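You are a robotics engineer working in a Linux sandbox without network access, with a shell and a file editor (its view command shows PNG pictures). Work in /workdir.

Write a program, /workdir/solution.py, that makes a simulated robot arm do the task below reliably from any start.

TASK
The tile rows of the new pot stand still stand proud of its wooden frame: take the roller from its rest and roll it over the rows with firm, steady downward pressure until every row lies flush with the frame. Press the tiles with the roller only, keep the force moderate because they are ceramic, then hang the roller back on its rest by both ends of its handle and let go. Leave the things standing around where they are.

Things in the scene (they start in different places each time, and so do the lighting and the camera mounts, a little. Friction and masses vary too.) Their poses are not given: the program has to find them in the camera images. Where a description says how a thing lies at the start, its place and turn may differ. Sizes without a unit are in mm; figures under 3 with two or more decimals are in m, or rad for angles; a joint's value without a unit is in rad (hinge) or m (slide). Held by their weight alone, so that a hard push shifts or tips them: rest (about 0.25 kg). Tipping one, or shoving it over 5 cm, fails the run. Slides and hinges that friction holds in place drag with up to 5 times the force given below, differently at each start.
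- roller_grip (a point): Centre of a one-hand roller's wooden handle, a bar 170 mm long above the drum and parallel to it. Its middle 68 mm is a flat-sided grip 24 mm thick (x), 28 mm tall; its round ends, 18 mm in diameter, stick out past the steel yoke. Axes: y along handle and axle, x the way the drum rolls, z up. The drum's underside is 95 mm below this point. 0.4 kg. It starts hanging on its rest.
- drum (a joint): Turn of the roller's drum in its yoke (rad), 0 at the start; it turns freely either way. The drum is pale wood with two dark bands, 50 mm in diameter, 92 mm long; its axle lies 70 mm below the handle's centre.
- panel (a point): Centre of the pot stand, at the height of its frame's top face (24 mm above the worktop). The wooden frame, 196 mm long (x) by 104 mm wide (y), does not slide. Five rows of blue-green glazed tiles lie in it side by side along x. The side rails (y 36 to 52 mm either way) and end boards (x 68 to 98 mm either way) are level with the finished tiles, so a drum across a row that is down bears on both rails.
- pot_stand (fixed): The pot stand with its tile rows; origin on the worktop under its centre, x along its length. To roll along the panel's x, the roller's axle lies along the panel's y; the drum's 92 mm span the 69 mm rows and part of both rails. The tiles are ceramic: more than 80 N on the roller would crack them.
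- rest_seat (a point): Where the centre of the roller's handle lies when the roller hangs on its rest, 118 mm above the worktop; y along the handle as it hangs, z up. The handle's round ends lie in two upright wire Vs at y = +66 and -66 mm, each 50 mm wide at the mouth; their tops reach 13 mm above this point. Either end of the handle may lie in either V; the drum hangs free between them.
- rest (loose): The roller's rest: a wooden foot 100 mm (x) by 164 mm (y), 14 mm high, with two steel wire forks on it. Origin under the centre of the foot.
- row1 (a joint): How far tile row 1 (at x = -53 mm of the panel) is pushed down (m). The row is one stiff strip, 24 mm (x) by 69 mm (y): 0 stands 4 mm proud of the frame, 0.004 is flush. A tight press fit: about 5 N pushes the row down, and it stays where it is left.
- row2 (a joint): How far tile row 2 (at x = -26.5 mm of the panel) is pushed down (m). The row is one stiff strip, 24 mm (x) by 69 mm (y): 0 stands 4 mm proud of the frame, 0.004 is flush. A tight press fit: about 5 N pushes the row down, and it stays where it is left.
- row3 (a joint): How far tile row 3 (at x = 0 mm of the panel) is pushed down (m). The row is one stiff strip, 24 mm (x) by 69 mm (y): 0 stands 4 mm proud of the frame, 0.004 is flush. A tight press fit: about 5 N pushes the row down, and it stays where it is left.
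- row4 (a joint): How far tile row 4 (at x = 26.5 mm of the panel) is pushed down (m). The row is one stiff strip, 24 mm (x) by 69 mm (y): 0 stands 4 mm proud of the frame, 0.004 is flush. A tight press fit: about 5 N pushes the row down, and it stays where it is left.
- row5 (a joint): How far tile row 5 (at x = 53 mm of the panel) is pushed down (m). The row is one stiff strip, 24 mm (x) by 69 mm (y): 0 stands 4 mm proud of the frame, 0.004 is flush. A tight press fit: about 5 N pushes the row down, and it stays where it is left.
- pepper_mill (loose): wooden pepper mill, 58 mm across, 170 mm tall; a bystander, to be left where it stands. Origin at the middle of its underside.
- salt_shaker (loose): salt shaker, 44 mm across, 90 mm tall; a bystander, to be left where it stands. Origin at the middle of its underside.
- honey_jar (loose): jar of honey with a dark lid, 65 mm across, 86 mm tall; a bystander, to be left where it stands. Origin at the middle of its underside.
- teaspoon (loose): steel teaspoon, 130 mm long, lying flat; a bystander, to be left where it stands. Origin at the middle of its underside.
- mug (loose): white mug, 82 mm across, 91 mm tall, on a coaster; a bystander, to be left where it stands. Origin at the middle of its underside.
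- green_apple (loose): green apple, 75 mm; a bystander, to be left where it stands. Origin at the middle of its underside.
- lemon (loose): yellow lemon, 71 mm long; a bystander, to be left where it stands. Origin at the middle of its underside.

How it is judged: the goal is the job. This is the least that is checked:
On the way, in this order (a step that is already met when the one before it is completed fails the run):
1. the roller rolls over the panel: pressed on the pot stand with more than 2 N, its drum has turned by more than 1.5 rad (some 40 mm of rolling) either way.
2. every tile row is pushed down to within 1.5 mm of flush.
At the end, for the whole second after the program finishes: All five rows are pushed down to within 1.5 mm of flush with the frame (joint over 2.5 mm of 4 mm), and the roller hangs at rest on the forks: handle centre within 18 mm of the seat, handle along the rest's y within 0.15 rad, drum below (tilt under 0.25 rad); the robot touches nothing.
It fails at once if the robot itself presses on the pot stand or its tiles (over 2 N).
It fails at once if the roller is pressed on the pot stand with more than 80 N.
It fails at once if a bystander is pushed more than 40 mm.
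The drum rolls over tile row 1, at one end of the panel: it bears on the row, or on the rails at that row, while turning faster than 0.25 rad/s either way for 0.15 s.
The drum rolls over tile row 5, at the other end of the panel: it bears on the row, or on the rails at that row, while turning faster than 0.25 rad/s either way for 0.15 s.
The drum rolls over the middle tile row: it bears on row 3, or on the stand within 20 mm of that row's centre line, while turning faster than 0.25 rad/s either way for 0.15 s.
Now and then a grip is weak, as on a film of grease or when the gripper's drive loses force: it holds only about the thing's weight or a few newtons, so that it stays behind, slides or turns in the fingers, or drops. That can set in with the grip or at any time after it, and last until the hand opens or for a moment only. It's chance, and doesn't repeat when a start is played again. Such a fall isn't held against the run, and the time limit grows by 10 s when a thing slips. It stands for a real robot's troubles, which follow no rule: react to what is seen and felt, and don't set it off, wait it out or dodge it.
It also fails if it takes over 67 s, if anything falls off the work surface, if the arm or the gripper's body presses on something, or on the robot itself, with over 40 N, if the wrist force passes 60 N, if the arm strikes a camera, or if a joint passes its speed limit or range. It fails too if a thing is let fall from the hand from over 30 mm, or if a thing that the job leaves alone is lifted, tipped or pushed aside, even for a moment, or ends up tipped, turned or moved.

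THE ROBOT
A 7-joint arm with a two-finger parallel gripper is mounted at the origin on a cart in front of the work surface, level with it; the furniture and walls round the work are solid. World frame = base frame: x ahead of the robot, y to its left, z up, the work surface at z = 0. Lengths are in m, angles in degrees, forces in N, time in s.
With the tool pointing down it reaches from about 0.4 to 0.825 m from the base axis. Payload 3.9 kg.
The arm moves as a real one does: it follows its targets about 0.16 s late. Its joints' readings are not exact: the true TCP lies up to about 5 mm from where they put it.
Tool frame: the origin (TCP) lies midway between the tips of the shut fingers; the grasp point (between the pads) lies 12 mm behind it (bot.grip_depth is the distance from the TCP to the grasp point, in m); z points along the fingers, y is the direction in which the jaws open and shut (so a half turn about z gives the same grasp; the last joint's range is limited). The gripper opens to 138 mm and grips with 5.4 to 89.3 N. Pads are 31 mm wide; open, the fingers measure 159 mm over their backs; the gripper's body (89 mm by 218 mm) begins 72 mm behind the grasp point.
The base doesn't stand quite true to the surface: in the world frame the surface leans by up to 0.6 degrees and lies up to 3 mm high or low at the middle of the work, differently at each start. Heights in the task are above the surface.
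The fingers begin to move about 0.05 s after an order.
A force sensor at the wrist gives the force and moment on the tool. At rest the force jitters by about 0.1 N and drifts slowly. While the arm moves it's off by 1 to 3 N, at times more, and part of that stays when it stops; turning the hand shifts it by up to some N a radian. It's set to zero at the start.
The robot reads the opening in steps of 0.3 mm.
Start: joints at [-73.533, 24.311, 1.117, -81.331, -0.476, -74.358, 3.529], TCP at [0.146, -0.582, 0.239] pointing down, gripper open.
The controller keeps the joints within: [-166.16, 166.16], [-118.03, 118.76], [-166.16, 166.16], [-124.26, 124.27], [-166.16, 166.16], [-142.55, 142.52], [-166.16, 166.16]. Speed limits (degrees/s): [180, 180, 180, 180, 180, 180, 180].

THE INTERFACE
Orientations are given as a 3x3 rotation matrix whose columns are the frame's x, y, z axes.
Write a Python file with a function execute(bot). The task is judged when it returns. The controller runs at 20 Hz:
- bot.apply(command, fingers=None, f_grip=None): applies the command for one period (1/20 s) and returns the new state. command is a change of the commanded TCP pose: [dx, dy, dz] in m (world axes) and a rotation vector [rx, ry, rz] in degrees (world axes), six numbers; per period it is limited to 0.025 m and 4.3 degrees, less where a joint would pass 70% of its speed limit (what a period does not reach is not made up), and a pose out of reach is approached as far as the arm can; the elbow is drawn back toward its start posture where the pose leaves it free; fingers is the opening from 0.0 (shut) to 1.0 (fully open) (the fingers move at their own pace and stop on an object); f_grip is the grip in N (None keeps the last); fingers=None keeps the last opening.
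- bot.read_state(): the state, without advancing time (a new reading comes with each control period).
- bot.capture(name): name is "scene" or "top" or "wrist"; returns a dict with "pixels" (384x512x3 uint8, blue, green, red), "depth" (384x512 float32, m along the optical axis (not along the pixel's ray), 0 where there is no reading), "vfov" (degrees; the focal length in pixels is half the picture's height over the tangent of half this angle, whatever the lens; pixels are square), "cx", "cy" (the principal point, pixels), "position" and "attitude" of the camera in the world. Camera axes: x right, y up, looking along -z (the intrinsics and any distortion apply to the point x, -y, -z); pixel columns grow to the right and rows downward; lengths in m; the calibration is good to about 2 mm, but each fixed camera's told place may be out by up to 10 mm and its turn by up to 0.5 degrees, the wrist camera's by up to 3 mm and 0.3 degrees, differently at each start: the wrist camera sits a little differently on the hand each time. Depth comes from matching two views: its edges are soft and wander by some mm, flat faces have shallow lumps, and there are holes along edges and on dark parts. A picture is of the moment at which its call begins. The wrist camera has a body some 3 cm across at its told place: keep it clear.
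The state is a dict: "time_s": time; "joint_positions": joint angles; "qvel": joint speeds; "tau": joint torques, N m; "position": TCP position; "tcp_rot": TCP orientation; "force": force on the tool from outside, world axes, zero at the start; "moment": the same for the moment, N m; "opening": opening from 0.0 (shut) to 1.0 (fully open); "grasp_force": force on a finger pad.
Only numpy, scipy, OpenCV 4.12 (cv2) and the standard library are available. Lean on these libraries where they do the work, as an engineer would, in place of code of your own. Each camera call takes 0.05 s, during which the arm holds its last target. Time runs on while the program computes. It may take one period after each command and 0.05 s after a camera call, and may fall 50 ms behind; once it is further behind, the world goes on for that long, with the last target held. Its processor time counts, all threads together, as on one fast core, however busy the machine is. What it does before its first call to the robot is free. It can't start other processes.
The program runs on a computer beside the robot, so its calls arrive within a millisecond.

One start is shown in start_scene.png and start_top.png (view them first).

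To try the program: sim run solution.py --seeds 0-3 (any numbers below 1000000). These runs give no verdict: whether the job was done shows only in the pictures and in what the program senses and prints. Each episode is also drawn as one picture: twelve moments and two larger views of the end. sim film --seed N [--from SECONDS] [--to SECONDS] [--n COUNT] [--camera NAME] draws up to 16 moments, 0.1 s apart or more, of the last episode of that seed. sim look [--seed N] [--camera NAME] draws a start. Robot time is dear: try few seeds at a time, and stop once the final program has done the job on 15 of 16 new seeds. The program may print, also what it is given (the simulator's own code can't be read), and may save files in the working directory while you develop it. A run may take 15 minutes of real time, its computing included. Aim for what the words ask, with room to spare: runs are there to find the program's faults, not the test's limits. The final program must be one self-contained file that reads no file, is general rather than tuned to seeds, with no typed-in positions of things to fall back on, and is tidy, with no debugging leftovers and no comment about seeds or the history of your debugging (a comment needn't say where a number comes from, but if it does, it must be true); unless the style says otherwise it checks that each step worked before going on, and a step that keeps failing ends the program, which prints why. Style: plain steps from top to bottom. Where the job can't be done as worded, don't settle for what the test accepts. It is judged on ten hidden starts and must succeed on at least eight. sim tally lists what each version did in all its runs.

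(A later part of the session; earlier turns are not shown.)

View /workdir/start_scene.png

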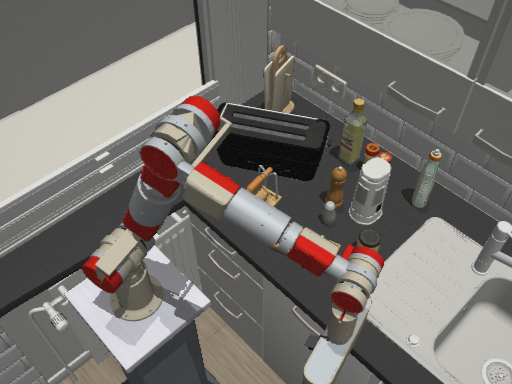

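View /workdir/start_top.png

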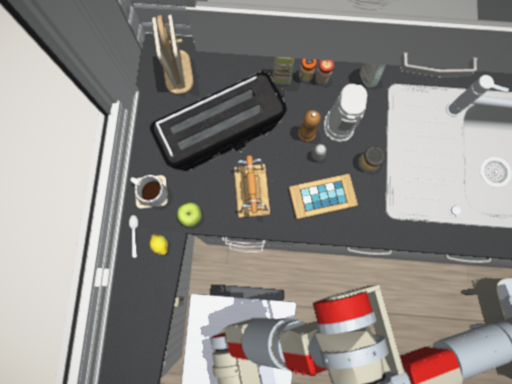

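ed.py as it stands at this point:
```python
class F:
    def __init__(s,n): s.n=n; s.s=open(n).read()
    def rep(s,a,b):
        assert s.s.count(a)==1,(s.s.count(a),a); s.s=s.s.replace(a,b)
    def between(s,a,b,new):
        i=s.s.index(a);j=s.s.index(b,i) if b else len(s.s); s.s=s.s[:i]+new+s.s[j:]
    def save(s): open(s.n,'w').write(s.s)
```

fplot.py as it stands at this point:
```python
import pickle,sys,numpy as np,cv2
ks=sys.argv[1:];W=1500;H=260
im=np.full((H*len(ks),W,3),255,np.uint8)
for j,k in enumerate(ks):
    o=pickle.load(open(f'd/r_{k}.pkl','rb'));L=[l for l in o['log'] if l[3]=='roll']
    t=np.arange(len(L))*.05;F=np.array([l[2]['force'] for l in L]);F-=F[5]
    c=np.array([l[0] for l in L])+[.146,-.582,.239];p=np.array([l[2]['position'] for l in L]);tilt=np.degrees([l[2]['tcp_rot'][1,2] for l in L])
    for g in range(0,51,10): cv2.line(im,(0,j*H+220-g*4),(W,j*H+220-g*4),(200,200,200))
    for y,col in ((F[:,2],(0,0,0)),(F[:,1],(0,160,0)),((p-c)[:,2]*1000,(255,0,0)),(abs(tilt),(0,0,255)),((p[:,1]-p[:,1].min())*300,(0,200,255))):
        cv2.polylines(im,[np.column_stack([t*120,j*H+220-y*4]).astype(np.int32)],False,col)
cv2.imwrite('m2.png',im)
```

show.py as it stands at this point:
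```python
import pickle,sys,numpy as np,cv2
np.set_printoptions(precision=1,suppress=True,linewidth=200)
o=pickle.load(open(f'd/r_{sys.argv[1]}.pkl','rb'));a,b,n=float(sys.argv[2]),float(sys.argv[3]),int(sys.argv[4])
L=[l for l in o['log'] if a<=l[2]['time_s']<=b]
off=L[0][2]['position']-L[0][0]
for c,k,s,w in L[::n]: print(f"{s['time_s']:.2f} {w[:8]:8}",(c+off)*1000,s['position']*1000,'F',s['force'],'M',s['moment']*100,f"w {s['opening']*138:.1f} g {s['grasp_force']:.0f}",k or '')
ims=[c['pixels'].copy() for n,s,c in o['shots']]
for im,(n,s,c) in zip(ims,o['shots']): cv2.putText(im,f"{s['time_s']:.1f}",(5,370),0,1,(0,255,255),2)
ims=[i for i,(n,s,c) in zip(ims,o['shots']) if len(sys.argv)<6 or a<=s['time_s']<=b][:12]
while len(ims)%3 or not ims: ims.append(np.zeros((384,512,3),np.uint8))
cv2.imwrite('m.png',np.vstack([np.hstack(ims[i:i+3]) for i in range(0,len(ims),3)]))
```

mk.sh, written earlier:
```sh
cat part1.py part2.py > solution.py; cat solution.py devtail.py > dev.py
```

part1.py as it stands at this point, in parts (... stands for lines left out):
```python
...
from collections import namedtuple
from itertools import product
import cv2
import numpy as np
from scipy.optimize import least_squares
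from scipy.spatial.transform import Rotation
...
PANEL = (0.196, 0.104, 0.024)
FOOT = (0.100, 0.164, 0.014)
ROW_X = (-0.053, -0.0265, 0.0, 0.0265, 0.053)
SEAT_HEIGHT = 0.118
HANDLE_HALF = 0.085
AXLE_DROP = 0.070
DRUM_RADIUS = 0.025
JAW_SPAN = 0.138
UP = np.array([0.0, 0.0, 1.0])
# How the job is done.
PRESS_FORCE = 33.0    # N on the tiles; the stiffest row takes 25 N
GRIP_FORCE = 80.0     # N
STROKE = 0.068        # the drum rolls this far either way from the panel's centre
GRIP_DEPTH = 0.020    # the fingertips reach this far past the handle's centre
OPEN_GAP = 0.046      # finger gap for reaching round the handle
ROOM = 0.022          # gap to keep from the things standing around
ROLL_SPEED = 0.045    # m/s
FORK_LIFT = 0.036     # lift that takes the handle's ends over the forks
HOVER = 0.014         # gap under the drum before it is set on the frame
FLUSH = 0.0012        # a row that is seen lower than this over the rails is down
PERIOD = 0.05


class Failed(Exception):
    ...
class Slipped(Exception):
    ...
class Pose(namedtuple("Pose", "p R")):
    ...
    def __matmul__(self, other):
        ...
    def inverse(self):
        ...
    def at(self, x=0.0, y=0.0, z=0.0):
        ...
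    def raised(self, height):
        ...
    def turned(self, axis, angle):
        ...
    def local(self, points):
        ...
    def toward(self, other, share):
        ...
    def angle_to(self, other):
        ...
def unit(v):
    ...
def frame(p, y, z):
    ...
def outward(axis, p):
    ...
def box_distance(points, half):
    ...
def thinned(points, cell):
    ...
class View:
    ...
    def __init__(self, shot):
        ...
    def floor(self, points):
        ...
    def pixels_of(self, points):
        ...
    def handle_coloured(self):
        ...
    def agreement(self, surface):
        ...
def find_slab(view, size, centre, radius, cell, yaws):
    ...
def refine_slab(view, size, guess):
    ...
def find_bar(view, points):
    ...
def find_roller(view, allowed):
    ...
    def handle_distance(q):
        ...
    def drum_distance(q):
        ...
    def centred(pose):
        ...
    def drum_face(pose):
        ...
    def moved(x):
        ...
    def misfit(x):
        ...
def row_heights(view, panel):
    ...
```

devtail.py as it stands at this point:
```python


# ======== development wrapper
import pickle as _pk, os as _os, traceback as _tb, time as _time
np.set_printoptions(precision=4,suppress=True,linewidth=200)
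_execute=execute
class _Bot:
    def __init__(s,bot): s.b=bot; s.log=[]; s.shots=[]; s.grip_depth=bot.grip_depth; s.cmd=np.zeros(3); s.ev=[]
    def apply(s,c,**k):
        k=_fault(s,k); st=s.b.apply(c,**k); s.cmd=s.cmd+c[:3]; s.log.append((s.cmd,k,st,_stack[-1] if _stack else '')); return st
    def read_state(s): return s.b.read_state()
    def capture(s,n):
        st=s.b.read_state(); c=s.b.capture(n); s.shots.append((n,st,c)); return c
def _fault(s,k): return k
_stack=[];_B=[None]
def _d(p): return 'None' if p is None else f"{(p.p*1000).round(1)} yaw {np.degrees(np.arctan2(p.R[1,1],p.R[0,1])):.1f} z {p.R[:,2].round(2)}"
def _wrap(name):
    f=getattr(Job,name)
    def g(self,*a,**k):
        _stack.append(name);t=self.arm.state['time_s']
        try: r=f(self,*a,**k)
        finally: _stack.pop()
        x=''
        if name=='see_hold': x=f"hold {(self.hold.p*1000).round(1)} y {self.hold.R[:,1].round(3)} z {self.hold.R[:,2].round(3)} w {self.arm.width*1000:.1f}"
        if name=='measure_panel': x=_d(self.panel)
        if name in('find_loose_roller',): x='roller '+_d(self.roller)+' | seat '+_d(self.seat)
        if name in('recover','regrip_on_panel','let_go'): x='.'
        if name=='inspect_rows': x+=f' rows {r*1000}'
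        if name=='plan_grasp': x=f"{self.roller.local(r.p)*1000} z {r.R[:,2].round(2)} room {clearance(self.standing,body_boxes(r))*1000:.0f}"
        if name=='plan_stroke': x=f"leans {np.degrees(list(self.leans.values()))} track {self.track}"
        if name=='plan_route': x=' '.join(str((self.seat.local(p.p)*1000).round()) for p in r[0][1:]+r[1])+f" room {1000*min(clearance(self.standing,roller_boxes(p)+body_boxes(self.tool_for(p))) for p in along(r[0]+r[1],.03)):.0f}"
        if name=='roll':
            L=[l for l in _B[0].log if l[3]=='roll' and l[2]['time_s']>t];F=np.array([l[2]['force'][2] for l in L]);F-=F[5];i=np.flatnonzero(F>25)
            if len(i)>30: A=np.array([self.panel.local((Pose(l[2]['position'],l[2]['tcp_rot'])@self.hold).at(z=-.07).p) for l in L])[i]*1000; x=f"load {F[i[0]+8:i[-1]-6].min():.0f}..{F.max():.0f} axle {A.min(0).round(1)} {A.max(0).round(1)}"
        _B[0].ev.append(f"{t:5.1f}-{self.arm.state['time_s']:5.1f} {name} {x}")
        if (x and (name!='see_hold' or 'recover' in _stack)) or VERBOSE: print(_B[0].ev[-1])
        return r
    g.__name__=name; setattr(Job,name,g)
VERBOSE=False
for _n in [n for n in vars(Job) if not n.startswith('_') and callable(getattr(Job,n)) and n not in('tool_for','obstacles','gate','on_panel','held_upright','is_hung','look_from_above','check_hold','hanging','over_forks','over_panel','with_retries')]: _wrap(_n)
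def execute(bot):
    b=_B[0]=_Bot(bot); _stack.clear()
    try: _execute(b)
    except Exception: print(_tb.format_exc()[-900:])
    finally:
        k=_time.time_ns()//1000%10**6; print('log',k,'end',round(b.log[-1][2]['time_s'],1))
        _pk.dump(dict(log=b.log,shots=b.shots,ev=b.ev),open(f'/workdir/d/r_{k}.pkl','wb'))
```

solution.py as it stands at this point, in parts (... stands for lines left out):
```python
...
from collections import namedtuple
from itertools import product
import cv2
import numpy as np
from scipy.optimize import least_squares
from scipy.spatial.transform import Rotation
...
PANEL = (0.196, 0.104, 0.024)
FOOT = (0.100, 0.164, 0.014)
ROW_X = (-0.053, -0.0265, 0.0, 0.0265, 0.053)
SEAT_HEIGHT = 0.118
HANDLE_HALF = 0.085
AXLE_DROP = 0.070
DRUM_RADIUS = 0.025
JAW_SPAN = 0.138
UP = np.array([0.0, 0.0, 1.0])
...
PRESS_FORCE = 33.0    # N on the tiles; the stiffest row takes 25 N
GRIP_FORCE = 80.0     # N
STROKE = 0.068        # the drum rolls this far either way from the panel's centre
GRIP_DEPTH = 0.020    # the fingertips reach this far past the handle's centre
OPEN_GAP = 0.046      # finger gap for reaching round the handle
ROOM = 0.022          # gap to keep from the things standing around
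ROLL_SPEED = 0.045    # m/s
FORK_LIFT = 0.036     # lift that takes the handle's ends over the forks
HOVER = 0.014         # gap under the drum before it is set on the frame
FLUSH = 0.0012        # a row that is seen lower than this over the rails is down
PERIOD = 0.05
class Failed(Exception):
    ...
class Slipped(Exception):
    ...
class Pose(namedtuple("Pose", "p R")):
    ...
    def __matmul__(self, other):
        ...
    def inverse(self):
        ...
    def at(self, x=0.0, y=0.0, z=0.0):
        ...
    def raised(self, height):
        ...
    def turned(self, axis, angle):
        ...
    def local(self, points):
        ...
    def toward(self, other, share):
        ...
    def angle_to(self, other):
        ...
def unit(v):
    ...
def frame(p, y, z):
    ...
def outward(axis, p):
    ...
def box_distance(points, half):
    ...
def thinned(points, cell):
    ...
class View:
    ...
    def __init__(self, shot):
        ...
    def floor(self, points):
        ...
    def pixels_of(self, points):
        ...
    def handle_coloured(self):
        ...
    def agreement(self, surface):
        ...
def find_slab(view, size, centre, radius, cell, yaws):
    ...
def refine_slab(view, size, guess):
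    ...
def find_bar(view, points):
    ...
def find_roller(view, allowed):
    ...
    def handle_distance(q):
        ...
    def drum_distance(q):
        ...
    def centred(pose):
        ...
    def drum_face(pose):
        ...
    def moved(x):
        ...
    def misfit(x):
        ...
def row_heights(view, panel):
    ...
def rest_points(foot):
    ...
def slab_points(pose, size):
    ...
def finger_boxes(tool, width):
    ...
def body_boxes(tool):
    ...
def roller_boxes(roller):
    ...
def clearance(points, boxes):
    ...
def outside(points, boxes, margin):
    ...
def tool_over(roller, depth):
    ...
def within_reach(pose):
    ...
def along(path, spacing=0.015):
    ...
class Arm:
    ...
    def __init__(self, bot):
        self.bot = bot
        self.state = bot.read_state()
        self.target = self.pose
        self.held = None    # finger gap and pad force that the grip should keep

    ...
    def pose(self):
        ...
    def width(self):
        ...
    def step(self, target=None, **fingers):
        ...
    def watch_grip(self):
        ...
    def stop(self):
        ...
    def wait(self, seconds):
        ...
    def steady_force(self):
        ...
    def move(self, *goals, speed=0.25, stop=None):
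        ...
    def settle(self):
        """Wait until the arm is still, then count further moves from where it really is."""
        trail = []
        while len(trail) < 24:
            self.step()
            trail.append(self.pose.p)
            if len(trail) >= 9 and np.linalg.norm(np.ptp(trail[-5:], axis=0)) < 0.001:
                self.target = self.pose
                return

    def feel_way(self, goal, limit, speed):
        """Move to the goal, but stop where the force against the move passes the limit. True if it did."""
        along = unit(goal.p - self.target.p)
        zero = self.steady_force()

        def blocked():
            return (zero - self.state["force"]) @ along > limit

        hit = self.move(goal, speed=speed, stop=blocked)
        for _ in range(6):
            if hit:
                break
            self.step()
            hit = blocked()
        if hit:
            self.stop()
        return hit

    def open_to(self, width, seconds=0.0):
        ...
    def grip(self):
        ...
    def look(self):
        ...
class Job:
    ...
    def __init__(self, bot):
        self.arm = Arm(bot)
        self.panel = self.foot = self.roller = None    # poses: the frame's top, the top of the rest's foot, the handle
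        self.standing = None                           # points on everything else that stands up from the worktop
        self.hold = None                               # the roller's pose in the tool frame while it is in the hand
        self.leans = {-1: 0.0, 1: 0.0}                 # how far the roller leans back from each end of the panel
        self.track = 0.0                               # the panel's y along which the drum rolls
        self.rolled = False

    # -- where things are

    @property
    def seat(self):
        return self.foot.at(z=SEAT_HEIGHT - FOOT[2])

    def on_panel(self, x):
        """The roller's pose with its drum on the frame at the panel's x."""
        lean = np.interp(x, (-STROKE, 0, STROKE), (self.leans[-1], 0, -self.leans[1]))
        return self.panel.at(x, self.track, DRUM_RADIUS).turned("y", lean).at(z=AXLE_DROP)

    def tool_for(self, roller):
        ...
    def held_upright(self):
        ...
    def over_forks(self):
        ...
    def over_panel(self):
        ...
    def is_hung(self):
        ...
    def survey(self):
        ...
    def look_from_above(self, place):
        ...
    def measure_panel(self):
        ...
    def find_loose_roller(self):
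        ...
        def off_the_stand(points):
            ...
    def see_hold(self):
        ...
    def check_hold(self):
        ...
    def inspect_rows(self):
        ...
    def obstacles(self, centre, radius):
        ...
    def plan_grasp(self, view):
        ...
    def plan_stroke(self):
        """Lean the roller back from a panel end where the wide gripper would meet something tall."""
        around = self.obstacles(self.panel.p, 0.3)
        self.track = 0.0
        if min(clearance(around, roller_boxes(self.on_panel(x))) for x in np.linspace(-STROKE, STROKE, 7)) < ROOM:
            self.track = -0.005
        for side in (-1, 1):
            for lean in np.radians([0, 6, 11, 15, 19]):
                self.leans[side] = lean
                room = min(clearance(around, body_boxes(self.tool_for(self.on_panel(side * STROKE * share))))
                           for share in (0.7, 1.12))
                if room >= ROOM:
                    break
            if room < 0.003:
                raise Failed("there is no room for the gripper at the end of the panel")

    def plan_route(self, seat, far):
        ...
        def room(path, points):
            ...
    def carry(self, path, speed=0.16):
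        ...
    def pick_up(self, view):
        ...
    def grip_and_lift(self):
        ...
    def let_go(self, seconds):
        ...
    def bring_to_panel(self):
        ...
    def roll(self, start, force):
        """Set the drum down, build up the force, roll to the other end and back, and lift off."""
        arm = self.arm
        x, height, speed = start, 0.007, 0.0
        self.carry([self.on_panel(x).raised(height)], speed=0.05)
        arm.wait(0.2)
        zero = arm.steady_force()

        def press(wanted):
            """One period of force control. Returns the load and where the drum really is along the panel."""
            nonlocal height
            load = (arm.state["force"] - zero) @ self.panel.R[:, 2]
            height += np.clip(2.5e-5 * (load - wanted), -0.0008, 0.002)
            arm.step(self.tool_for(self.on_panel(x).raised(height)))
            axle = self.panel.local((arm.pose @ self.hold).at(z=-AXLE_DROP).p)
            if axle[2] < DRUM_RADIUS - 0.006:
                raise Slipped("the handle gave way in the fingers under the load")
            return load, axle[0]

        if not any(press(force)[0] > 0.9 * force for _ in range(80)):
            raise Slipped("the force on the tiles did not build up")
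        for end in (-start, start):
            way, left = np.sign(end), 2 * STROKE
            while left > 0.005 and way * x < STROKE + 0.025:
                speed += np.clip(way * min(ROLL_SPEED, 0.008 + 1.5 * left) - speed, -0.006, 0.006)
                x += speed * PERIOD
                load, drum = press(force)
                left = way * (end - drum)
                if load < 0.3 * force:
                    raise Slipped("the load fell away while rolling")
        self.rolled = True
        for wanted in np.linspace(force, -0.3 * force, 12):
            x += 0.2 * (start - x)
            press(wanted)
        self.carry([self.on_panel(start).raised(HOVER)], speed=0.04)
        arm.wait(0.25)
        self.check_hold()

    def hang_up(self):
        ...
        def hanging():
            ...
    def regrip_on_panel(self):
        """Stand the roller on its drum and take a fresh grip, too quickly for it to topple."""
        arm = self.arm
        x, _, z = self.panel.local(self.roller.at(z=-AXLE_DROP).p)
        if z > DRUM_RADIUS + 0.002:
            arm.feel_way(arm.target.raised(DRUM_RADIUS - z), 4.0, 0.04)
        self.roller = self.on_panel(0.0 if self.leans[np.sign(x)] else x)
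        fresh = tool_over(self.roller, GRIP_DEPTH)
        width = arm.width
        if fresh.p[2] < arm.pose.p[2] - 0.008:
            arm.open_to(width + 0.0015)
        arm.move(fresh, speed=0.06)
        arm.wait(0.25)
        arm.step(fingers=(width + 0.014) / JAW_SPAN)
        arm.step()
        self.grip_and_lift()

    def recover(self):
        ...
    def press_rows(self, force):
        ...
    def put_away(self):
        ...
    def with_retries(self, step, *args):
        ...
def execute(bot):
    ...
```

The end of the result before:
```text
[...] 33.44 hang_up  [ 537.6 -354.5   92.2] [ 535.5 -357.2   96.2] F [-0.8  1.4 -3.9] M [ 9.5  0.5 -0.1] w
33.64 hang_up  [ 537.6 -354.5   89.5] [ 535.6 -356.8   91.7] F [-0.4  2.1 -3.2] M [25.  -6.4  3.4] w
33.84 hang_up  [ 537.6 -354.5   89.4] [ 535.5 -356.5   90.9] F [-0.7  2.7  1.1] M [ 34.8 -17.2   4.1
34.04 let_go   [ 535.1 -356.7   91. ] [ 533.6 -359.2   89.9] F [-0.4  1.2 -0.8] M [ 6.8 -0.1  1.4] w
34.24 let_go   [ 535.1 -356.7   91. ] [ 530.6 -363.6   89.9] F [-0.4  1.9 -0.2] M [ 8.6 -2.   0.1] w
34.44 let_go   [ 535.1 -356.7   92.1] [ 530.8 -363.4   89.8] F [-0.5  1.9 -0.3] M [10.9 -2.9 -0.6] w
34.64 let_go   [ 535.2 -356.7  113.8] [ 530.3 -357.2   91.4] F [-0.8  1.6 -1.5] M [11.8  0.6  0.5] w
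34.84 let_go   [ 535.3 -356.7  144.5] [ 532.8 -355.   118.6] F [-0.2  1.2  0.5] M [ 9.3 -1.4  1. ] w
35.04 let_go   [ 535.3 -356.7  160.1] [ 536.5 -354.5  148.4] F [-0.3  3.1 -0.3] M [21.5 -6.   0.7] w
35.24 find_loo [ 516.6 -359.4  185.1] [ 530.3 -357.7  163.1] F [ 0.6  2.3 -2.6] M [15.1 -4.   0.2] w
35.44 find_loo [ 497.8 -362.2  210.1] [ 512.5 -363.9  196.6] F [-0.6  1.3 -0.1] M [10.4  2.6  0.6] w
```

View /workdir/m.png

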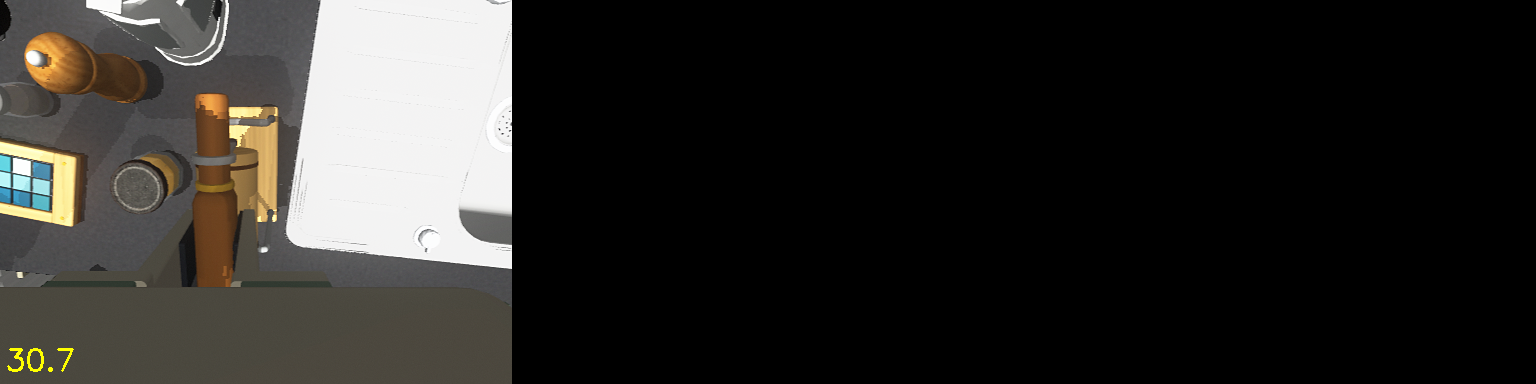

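```bash
cd /workdir; python3 - <<'E'
from ed import F
f=F('part2.py')
f.rep('''        """Wait until the arm is still, then count further moves from where it really is."""''','''        """Wait until the arm is still, then correct the reckoned target by where the arm really is.

        A small difference is mostly joint friction, so only part of it is taken over."""''')
f.rep("                self.target = self.pose\n                return","""                large = np.linalg.norm(self.pose.p - self.target.p) > 0.005
                self.target = self.target.toward(self.pose, 1.0 if large or not self.settled_once else 0.25)
                self.settled_once = True
                return""")
f.rep("        self.held = None    #","        self.settled_once = False\n        self.held = None    #")
f.rep("        along = unit(goal.p","        way = unit(goal.p")
f.rep('["force"]) @ along > limit','["force"]) @ way > limit')
f.rep("            self.stop()\n        return hit","            self.step(Pose(self.target.p + way * (way @ (self.pose.p - self.target.p)), self.target.R))\n        return hit")
f.rep('''        lean = np.interp(x, (-STROKE, 0, STROKE), (self.leans[-1], 0, -self.leans[1]))
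        return self.panel.at(x, self.track, DRUM_RADIUS).turned("y", lean).at(z=AXLE_DROP)
''','''        return self.panel.at(x, self.track, DRUM_RADIUS).turned("y", self.lean_at(x)).at(z=AXLE_DROP)
''')
f.rep('''    def on_panel(self, x):''','''    def lean_at(self, x):
        return np.interp(x, (-STROKE, STROKE), (self.leans[-1], -self.leans[1]))

    def on_panel(self, x):''')
f.rep("        self.track = 0.0\n        if min(","        self.track, self.leans = 0.0, {-1: 0.0, 1: 0.0}\n        if min(")
f.rep("for share in (0.7, 1.12))","for share in (0.5, 1.12))")
f.rep("2.5e-5","3e-5")
f.rep('''            way, left = np.sign(end), 2 * STROKE
''','''            way, left, load = np.sign(end), 2 * STROKE, force
''')
f.rep('''                speed += np.clip(way * min(ROLL_SPEED, 0.008 + 1.5 * left) - speed, -0.006, 0.006)
''','''                pace = min(ROLL_SPEED, 0.008 + 1.5 * left) * np.interp(load / force, (0.7, 0.9), (0.25, 1.0))
                speed += np.clip(way * pace - speed, -0.006, 0.006)
''')
f.rep('''        self.roller = self.on_panel(0.0 if self.leans[np.sign(x)] else x)
''','''        upright = [spot for spot in np.linspace(-STROKE, STROKE, 69) if abs(self.lean_at(spot)) < 0.02]
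        self.roller = self.on_panel(min(upright, key=lambda spot: abs(spot - x)))
''')
f.save()
f=F('part1.py');f.rep("ROLL_SPEED = 0.045","ROLL_SPEED = 0.04 ");f.save()
f=F('devtail.py');f.rep("'over_forks',","'over_forks','lean_at',");f.rep("(x and (name","(x and name not in QUIET and (name");f.rep("VERBOSE=False","VERBOSE=False;QUIET=()");f.save()
E
sh mk.sh
mkdrop(){ cat dev.py - > devf.py <<E
QUIET=('measure_panel','plan_stroke','let_go')
def _fault(s,k):
    d=s.__dict__
    if '$1' in _stack and _stack[-1]=='carry' and not d.get('done'):
        p=s.log[-1][2]['position'];d.setdefault('p0',p)
        if np.linalg.norm((p-d['p0'])[:2])>$2:
            d['done']=True;print('INJECT drop',s.log[-1][2]['time_s'])
            for f in [.3]*6+[0.]*6: s.b.apply(np.zeros(6),fingers=f)
    return k
E
}
mkdrop bring_to_panel 0.085; sim run devf.py --seeds 118,2 | grep -v drawn;  mkdrop bring_to_panel 0.04; sim run devf.py --seeds 4 ; mkdrop hang_up 0.04; sim run devf.py --seeds 6
```

```text
seed 118: ran (63.08 s, 0.93 s of it while the program computed)
  peaks (forces smoothed over 0.04 s; joint_speed as a share of its limit): {'wrist_N': 43.68, 'joint_speed': 0.45}
  printed:
      3.6-  6.3 find_loose_roller roller [ 491.3 -350.3  110.5] yaw 16.2 z [ 0. -0.  1.] | seat [ 488.7 -351.2  111.5] yaw 16.5 z [ 0.01 -0.01  1.  ]
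      6.3-  6.3 plan_grasp [  0.   0. -20.] z [-0.  0. -1.] room 96
     10.6- 10.6 plan_route [-85.  -0.  36.] [-107.    5.   33.] [-209.   27.   18.] [-231.   32.   15.] room 72
    INJECT drop 12.075
    12.7 s: the fingers lost their hold
     12.7- 13.9 recover .
     13.9- 16.2 find_loose_roller roller [ 439.5 -173.9   30.9] yaw 10.2 z [-0.17  0.97  0.17] | seat [ 482.4 -346.7  111.7] yaw 16.5 z [ 0.01 -0.01  1.  ]
     16.2- 16.2 plan_grasp [-12.8735  -0.       1.8093] z [-0.06  0.3  -0.95] room 96
     20.9- 20.9 plan_route [ -1.  -0. 130.] [-28.   1. 130.] [-153.    8.  129.] [-180.    9.  129.] [-179.   10.    9.] room 44
     30.8- 32.4 find_loose_roller roller [ 482.4 -349.3  110.6] yaw 16.6 z [-0.01  0.04  1.  ] | seat [ 486.8 -348.6  111.5] yaw 16.5 z [ 0.   -0.01  1.  ]
     32.4- 32.4 plan_grasp [ -0.   0. -20.] z [ 0.01 -0.04 -1.  ] room 110
     36.7- 36.7 plan_route [-85.  -0.  36.] [-107.    5.   33.] [-206.   28.   18.] [-228.   33.   15.] room 72
     40.1- 51.3 roll load 16..47 axle [-66.9  -2.2  23.6] [69.4  2.6 24.2]
     51.3- 51.3 plan_route [-85.  -0.  36.] [-107.    5.   33.] [-207.   27.   18.] [-229.   32.   15.] room 73
     58.2- 59.5 find_loose_roller roller [ 480.3 -344.9  110.7] yaw 16.4 z [0. 0. 1.] | seat [ 482.7 -345.4  111.6] yaw 16.5 z [ 0.01 -0.01  1.  ]
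     59.5- 61.7 inspect_rows  rows [-0.1578 -0.2395 -0.2209 -0.244  -0.404 ]
    Done: the rows are flush and the roller hangs on its rest.
    log 320156 end 61.7
seed 2: ran (65.54 s, 0.89 s of it while the program computed)
  peaks (forces smoothed over 0.04 s; joint_speed as a share of its limit): {'wrist_N': 35.71, 'joint_speed': 0.74}
  printed:
      2.7-  5.0 find_loose_roller roller [487.6 -73.6 112.3] yaw -18.5 z [ 0.01 -0.01  1.  ] | seat [487.  -74.2 113. ] yaw -18.3 z [ 0.   -0.01  1.  ]
      5.0-  5.0 plan_grasp [  0.  -0. -20.] z [-0.01  0.01 -1.  ] room 44
    9.8 s: the roller slid in the fingers
     10.2- 10.2 see_hold hold [-0.7  1.  -6.3] y [ 1.    -0.012 -0.002] z [-0.002  0.004 -1.   ] w 24.0
      9.8- 12.1 recover .
     12.1- 13.1 find_loose_roller roller [488.8 -74.4 112.4] yaw -19.2 z [0.01 0.   1.  ] | seat [487.  -74.1 113.1] yaw -19.3 z [ 0.   -0.01  1.  ]
     13.1- 13.1 plan_grasp [ -0.   0. -20.] z [-0.01 -0.   -1.  ] room 42
     17.5- 17.5 plan_route [85. -0. 36.] [93.  4. 33.] [129.  26.  18.] [136.  31.  14.] room 30
    INJECT drop 18.75
    19.4 s: the fingers lost their hold
     19.4- 20.6 recover .
     20.6- 21.6 find_loose_roller roller [ 419.1 -186.9   30.4] yaw 16.2 z [ 0.27 -0.96  0.04] | seat [485.2 -75.5 112.9] yaw -20.3 z [ 0.   -0.01  1.  ]
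     21.6- 21.6 plan_grasp [  5. -12.  -0.] z [ 0.18  0.01 -0.98] room 110
     27.1- 27.1 plan_route [ -1.  -1. 130.] [ 19.  -4. 130.] [108. -21. 130.] [127. -25. 130.] [128. -24.  10.] room 23
     36.5- 38.2 find_loose_roller roller [486.  -72.8 112.6] yaw -23.0 z [0.03 0.05 1.  ] | seat [484.9 -73.2 113.2] yaw -22.8 z [ 0. -0.  1.]
     38.2- 38.2 plan_grasp [  0.  -0. -20.] z [-0.03 -0.05 -1.  ] room 39
     42.3- 42.3 plan_route [85. -0. 36.] [92.  6. 33.] [127.  35.  18.] [134.  41.  14.] room 30
     45.1- 56.0 roll load 30..41 axle [-67.    3.4  24.4] [66.2  4.4 24.6]
     56.0- 56.0 plan_route [85. -0. 36.] [92.  6. 33.] [127.  35.  18.] [134.  41.  15.] room 30
     61.2- 62.2 find_loose_roller roller [483.9 -74.5 112.4] yaw -23.7 z [0. 0. 1.] | seat [484.2 -74.9 113.1] yaw -23.8 z [ 0.   -0.01  1.  ]
     62.2- 64.2 inspect_rows  rows [-0.2146 -0.1188 -0.1002 -0.3057 -0.1455]
    Done: the rows are flush and the roller hangs on its rest.
    log 466971 end 64.2
2 run
seed 4: ran (57.96 s, 0.61 s of it while the program computed)
  peaks (forces smoothed over 0.04 s; joint_speed as a share of its limit): {'wrist_N': 37.16, 'joint_speed': 0.36}
  printed:
      3.0-  5.4 find_loose_roller roller [476.2 -87.1 114.8] yaw -13.5 z [0.01 0.   1.  ] | seat [479.9 -87.9 115.6] yaw -13.5 z [ 0.01 -0.    1.  ]
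      5.4-  5.4 plan_grasp [  0.  -0. -20.] z [-0.01 -0.   -1.  ] room 68
      9.8-  9.8 plan_route [85. -0. 36.] [94.  3. 33.] [136.  20.  19.] [145.  23.  15.] room 53
    INJECT drop 10.7
    11.3 s: the fingers lost their hold
     11.3- 12.6 recover .
     12.6- 14.9 find_loose_roller roller [ 442.9 -239.3   36.3] yaw -6.2 z [-0.11 -0.98  0.18] | seat [481.9 -85.4 116. ] yaw -16.0 z [ 0.01 -0.    1.  ]
     14.9- 14.9 plan_grasp [ 7.9221 -0.     -1.1134] z [-0.   -0.04 -1.  ] room 93
     19.7- 19.7 plan_route [  0.  -2. 130.] [ 24.  -1. 130.] [135.   2. 130.] [159.   3. 130.] [158.   4.  10.] room 36
     28.9- 30.9 find_loose_roller roller [479.1 -82.7 115. ] yaw -15.8 z [0.02 0.04 1.  ] | seat [481.6 -83.9 115.7] yaw -15.5 z [ 0.01 -0.    1.  ]
     30.9- 30.9 plan_grasp [ -0.  -0. -20.] z [-0.02 -0.04 -1.  ] room 60
     35.0- 35.0 plan_route [85. -0. 36.] [95.  4. 33.] [139.  23.  18.] [148.  28.  15.] room 53
     37.4- 48.1 roll load 27..42 axle [-71.    0.1  24.1] [66.7  0.7 24.6]
     48.1- 48.1 plan_route [85. -0. 36.] [95.  4. 33.] [139.  24.  18.] [148.  28.  15.] room 52
     53.8- 54.8 find_loose_roller roller [480.7 -82.  114.9] yaw -15.9 z [0.01 0.   1.  ] | seat [480.9 -82.4 115.7] yaw -15.5 z [ 0.01 -0.    1.  ]
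     54.8- 56.6 inspect_rows  rows [-0.1187 -0.1719 -0.3768 -0.0031 -0.1595]
    Done: the rows are flush and the roller hangs on its rest.
    log 94980 end 56.6
seed 4 drawn, picture: /workdir/pics/film_58_4.png
1 run
seed 6: ran (44.99 s, 0.49 s of it while the program computed)
  peaks (forces smoothed over 0.04 s; joint_speed as a share of its limit): {'wrist_N': 36.81, 'joint_speed': 0.33}
  printed:
      2.8-  5.1 find_loose_roller roller [467.8 -38.1 118.7] yaw -7.6 z [0.01 0.   1.  ] | seat [465.6 -38.6 119.6] yaw -7.3 z [ 0.01 -0.01  1.  ]
      5.1-  5.1 plan_grasp [ -0.   0. -20.] z [-0.01 -0.   -1.  ] room 54
      9.2-  9.2 plan_route [85. -1. 36.] [95. 13. 33.] [142.  78.  19.] [152.  91.  16.] room 41
     11.8- 22.7 roll load 29..42 axle [-72.9   0.9  23.9] [66.6  2.1 24.4]
     22.7- 22.7 plan_route [85. -1. 36.] [95. 13. 33.] [142.  77.  18.] [152.  91.  15.] room 41
    INJECT drop 23.3833
    24.0 s: the fingers lost their hold
     24.0- 25.2 recover .
     25.2- 26.2 find_loose_roller roller [ 457.9 -178.1   38.8] yaw -3.7 z [-0.06 -0.98  0.18] | seat [464.2 -32.5 120. ] yaw -4.3 z [ 0.01 -0.01  1.  ]
     26.2- 26.2 plan_grasp [20. -0.  0.] z [-0.02 -0.18 -0.98] room 74
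     30.9- 30.9 plan_route [ -1.  -2. 130.] [ 21.  -1. 130.] [124.   3. 131.] [145.   4. 131.] [146.   6.  11.] room 40
     40.1- 41.9 find_loose_roller roller [462.3 -29.8 118.9] yaw -5.3 z [0.01 0.01 1.  ] | seat [465.6 -30.6 119.8] yaw -5.3 z [ 0.01 -0.    1.  ]
     41.9- 43.6 inspect_rows  rows [-0.0969 -0.199  -0.1072 -0.4778 -0.0772]
    Done: the rows are flush and the roller hangs on its rest.
    log 595319 end 43.6
seed 6 drawn, picture: /workdir/pics/film_59_6.png
1 run
```

View /workdir/pics/film_58_4.png

```bash
cd /workdir; python3 fplot.py 320156 466971 94980; python3 show.py 466971 21.5 37 6 1 | cut -c1-130
```

View /workdir/m2.png

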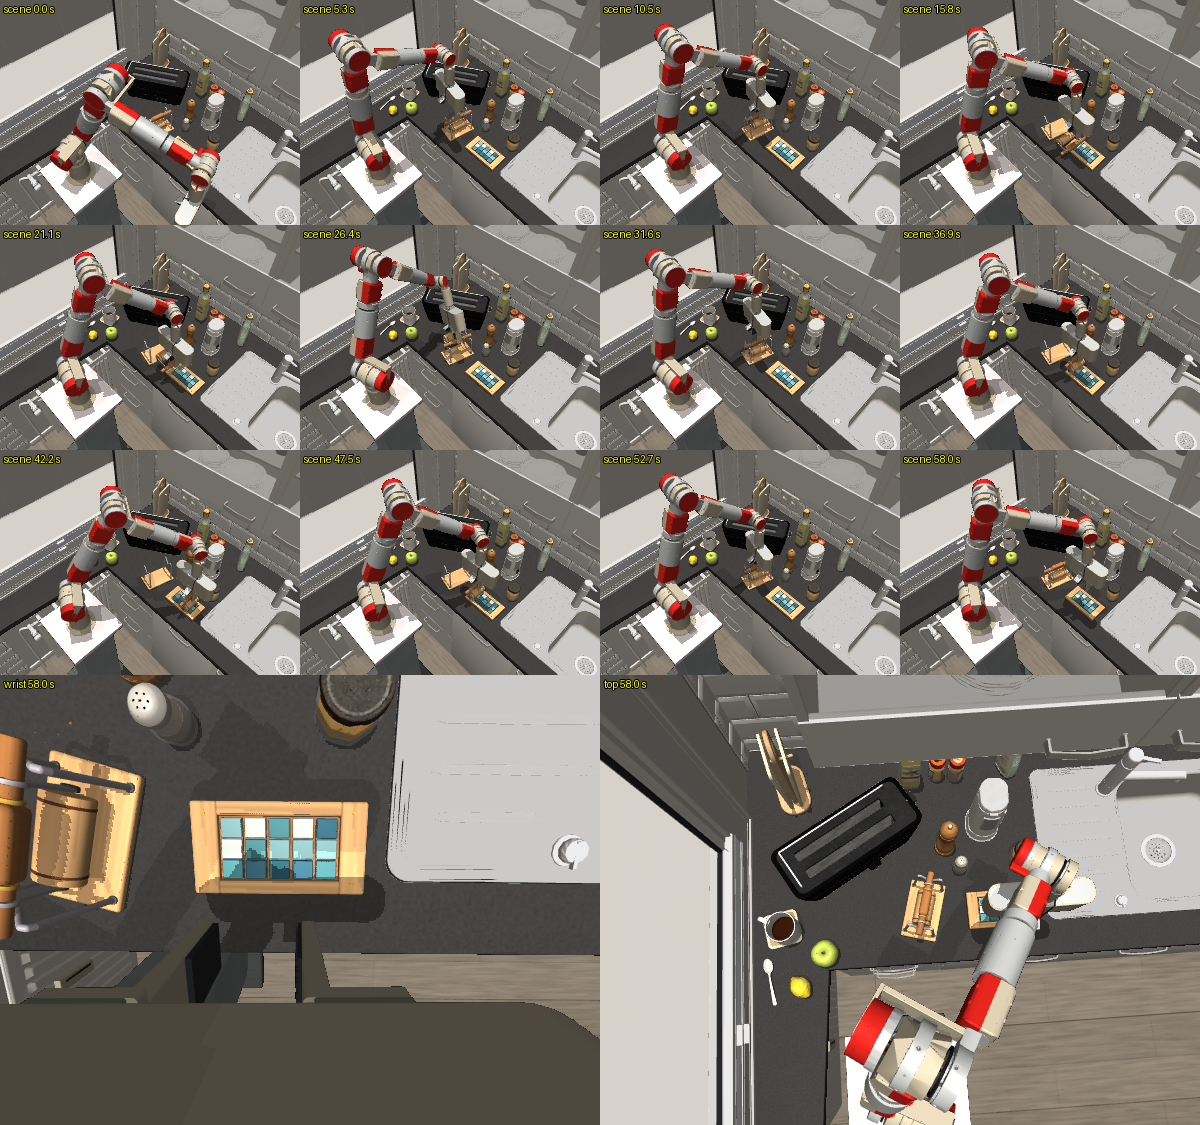

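```text
21.50 find_loo [ 429.9 -164.9  210.4] [ 429.9 -164.9  210.4] F [ 0.4  0.7 -1.4] M [ 0.9 -2.1 -0.8] w 46.1 g 0 
21.98 pick_up  [ 428.1 -166.5  206.1] [ 429.4 -164.9  209.6] F [ 0.7  0.4 -1. ] M [ 2.  -4.6 -0.8] w 46.1 g 0 
22.27 pick_up  [ 420.1 -173.4  187.2] [ 423.7 -170.6  197.9] F [ 0.1  0.4 -0.6] M [ 2.3 -0.2 -0.5] w 46.1 g 0 
22.57 pick_up  [ 408.7 -183.3  160.4] [ 413.7 -179.1  174.6] F [ 0.5  0.3 -1.1] M [ 1.8  8.4 -0. ] w 46.1 g 0 
22.88 pick_up  [ 400.1 -190.7  125.1] [ 401.9 -189.1  147.1] F [-0.6  1.3 -1.6] M [ 1.4 18.4 -0.4] w 46.1 g 0 
23.18 pick_up  [ 400.1 -190.7   82.5] [ 399.6 -193.7  105.4] F [-0.2  1.3 -1.7] M [ 2.  20.  -0.4] w 46.1 g 0 
23.48 pick_up  [ 400.1 -190.7   72.9] [ 399.7 -192.5   77.2] F [-0.4  1.1 -1.6] M [ 0.2 20.8 -0.2] w 46.1 g 0 
23.77 pick_up  [ 400.1 -190.7   72.9] [ 400.4 -190.4   73.3] F [-0.2  1.1 -1. ] M [-1.2 20.6 -0.9] w 46.1 g 0 
24.07 pick_up  [ 400.1 -190.7   72.9] [ 401.4 -188.    72.9] F [-0.3  0.9 -1.1] M [-1.6 20.  -0.1] w 46.1 g 0 
24.38 pick_up  [ 400.1 -190.7   72.9] [ 400.6 -189.7   72.8] F [-0.1  0.9 -1.2] M [-0.8 19.2 -0.8] w 46.1 g 0 
24.68 pick_up  [ 402.  -190.7   62.2] [ 400.5 -191.6   69.3] F [-0.4  0.4 -1. ] M [-3.  21.2 -0.7] w 46.1 g 0 
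24.98 pick_up  [ 405.7 -190.7   40.9] [ 403.6 -191.1   51.7] F [-0.4  1.4 -1.2] M [-0.4 19.3  0.1] w 46.1 g 0 
25.27 pick_up  [ 408.5 -190.7   25. ] [ 407.3 -190.5   31.7] F [-0.4  0.8 -1.7] M [-0.1 20.9 -0.9] w 46.1 g 0 
25.57 pick_up  [ 408.7 -190.7   23.6] [ 408.7 -190.6   24. ] F [-0.5  0.9 -1. ] M [-0.2 20.2 -0.5] w 46.1 g 0 
25.88 grip_and [ 408.7 -190.7   23.6] [ 408.7 -190.8   23.6] F [-0.8  0.4 -1.1] M [-7.  22.  -2.9] w 27.9 g 25 
26.18 grip_and [ 408.7 -190.7   23.6] [ 408.7 -190.9   23.6] F [-0.8  0.5 -0.6] M [-4.5 24.2 -2.7] w 27.9 g 80 
26.52 grip_and [ 408.7 -190.7   25.4] [ 408.8 -190.9   23.6] F [-0.8  0.3 -0.3] M [-8.4 26.6 -3.4] w 27.9 g 80 
26.82 grip_and [ 408.7 -190.7   37.1] [ 403.8 -188.3   27. ] F [-0.1  0.4 -4.2] M [-23.9  26.5  -3.9] w 27.9 g 80 
27.12 grip_and [ 408.7 -190.7   37.6] [ 407.2 -189.6   36.2] F [-0.5  1.1 -5.1] M [-16.6  33.8  -1. ] w 27.9 g 80 
27.92 carry    [ 408.7 -190.7   46.6] [ 408.4 -190.7   40.3] F [-0.6  1.  -5.4] M [-16.5  32.7   0.5] w 27.9 g 80 
28.22 carry    [ 408.7 -190.7   71.3] [ 408.6 -190.6   57.6] F [-0.2  0.5 -5.1] M [-16.8  33.6  -0.3] w 27.9 g 80 
28.52 carry    [ 408.7 -190.7  108. ] [ 408.7 -190.5   88.4] F [ 0.2  1.2 -5.2] M [-16.6  33.1  -0.8] w 27.9 g 80 
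28.82 carry    [ 408.7 -190.7  153.1] [ 408.4 -190.4  129.4] F [ 0.1  1.3 -4.8] M [-16.5  33.3   0. ] w 27.9 g 80 
29.12 carry    [ 408.7 -190.7  203. ] [ 408.1 -190.3  177.1] F [-0.1  0.8 -5.4] M [-17.1  33.8  -0.6] w 27.9 g 80 
29.42 carry    [ 415.3 -178.9  237.4] [ 406.4 -193.6  227. ] F [ 0.2  1.2 -3. ] M [-5.5 30.2  1.2] w 27.9 g 80 
29.72 carry    [ 434.5 -144.5  238.2] [ 423.5 -166.8  241.7] F [ 0.4  1.2 -3.5] M [ 5.9  9.1 -1.4] w 27.9 g 80 
30.02 carry    [ 451.5 -114.4  238.8] [ 440.2 -131.3  241.3] F [-0.5  0.1 -5.2] M [37.2 10.9 -1.3] w 27.9 g 80 
30.32 carry    [464.6 -91.1 239.3] [ 458.8 -103.3  241.6] F [ 0.5  0.7 -5.7] M [61.2 -5.7 -2.3] w 27.9 g 80 
30.62 carry    [472.7 -77.  239.5] [470.3 -83.8 241.7] F [-0.2  0.9 -5.4] M [ 72.8 -20.5   0.2] w 27.9 g 80 
30.92 hang_up  [474.3 -74.1 239.5] [474.7 -74.1 240.3] F [ 0.4  0.6 -5.4] M [ 81.6 -29.1  -0.3] w 27.9 g 80 
31.22 hang_up  [474.3 -74.1 239.5] [474.7 -73.2 239.5] F [ 0.1  0.5 -5.4] M [ 77.1 -27.8  -1.4] w 27.9 g 80 
31.57 carry    [474.3 -74.  237.3] [474.6 -74.5 239.7] F [ 0.2  0.8 -5.3] M [ 77.6 -28.4   0.4] w 27.9 g 80 
31.87 carry    [474.3 -72.8 211.5] [477.9 -73.2 229.1] F [ 0.3  0.9 -4.9] M [ 79.2 -26.9  -1.2] w 27.9 g 80 
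32.17 carry    [474.3 -71.2 174.4] [475.2 -71.8 193.5] F [ 0.   1.4 -5.3] M [ 77.9 -29.3  -1.1] w 27.9 g 80 
32.47 carry    [474.3 -70.  148.6] [474.5 -70.3 159.6] F [-0.1  0.8 -5.7] M [ 80.6 -32.1  -0.4] w 27.9 g 80 
32.77 carry    [474.3 -69.9 136.1] [474.6 -69.9 144.9] F [ 0.3  0.7 -4.6] M [ 74.8 -32.5   0. ] w 27.9 g 80 
33.07 hang_up  [474.3 -69.9 132.4] [474.3 -69.8 133.1] F [ 0.1  0.7 -5.3] M [ 79.4 -33.4  -1.3] w 27.9 g 80 
33.37 hang_up  [474.3 -69.9 130.6] [474.4 -69.8 132.2] F [ 0.1  0.7 -5.2] M [ 77.3 -30.3  -0.5] w 27.9 g 80 
33.67 hang_up  [474.3 -69.9 123. ] [474.2 -69.8 127.1] F [ 0.   0.8 -5. ] M [ 79.1 -31.4  -0.3] w 27.9 g 80 
33.97 hang_up  [474.3 -69.9 113.9] [474.2 -69.8 118.4] F [ 0.5  0.2 -5.6] M [ 78.9 -31.3   0.5] w 27.9 g 80 
34.27 hang_up  [474.3 -69.9 107.9] [474.1 -70.1 110.6] F [ 0.2  0.3 -4.4] M [ 65.7 -22.1   3.6] w 27.9 g 80 
34.57 let_go   [474.3 -69.9 109.8] [474.4 -70.4 109.2] F [ 0.5  0.7 -1.1] M [ 34.  -23.5   1.9] w 29.0 g 3 {'fingers': np.float64(
34.87 let_go   [474.3 -69.9 109.8] [474.1 -69.9 109.4] F [0.4 1.3 1.4] M [ 26.7 -16.9  -0.3] w 33.4 g 2 {'fingers': np.float64(0.2
35.17 let_go   [474.3 -69.9 109.8] [473.6 -69.9 109.3] F [ 0.3  0.7 -1.8] M [ 54.2 -28.6   0.5] w 37.5 g 0 {'fingers': np.float64(
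35.47 let_go   [474.3 -69.9 109.8] [473.4 -69.9 109.4] F [ 0.1  0.7 -2.1] M [ 56.  -25.5   0. ] w 41.9 g 0 {'fingers': np.float64(
35.77 let_go   [474.3 -69.9 109.8] [473.1 -70.  109.2] F [ 0.6  0.7 -2. ] M [ 56.6 -27.4  -0.1] w 45.8 g 0 
36.07 let_go   [476.2 -65.3 119. ] [474.1 -69.5 110.2] F [-0.2  0.6 -2. ] M [ 54.3 -28.    1.4] w 46.1 g 0 
36.37 let_go   [484.1 -47.  155.5] [479.3 -60.3 136. ] F [ 0.4  1.  -1.6] M [ 55.  -28.6  -0.4] w 46.1 g 0 
36.67 find_loo [480.  -47.2 166.5] [483.4 -45.9 158.9] F [-0.3  0.7 -2.3] M [ 59.8 -20.3  -3.4] w 46.1 g 0 
36.97 find_loo [463.3 -52.7 189.3] [474.9 -48.7 179.4] F [-0.1  1.8 -1.7] M [ 38.7 -20.7   0.6] w 46.1 g 0
```

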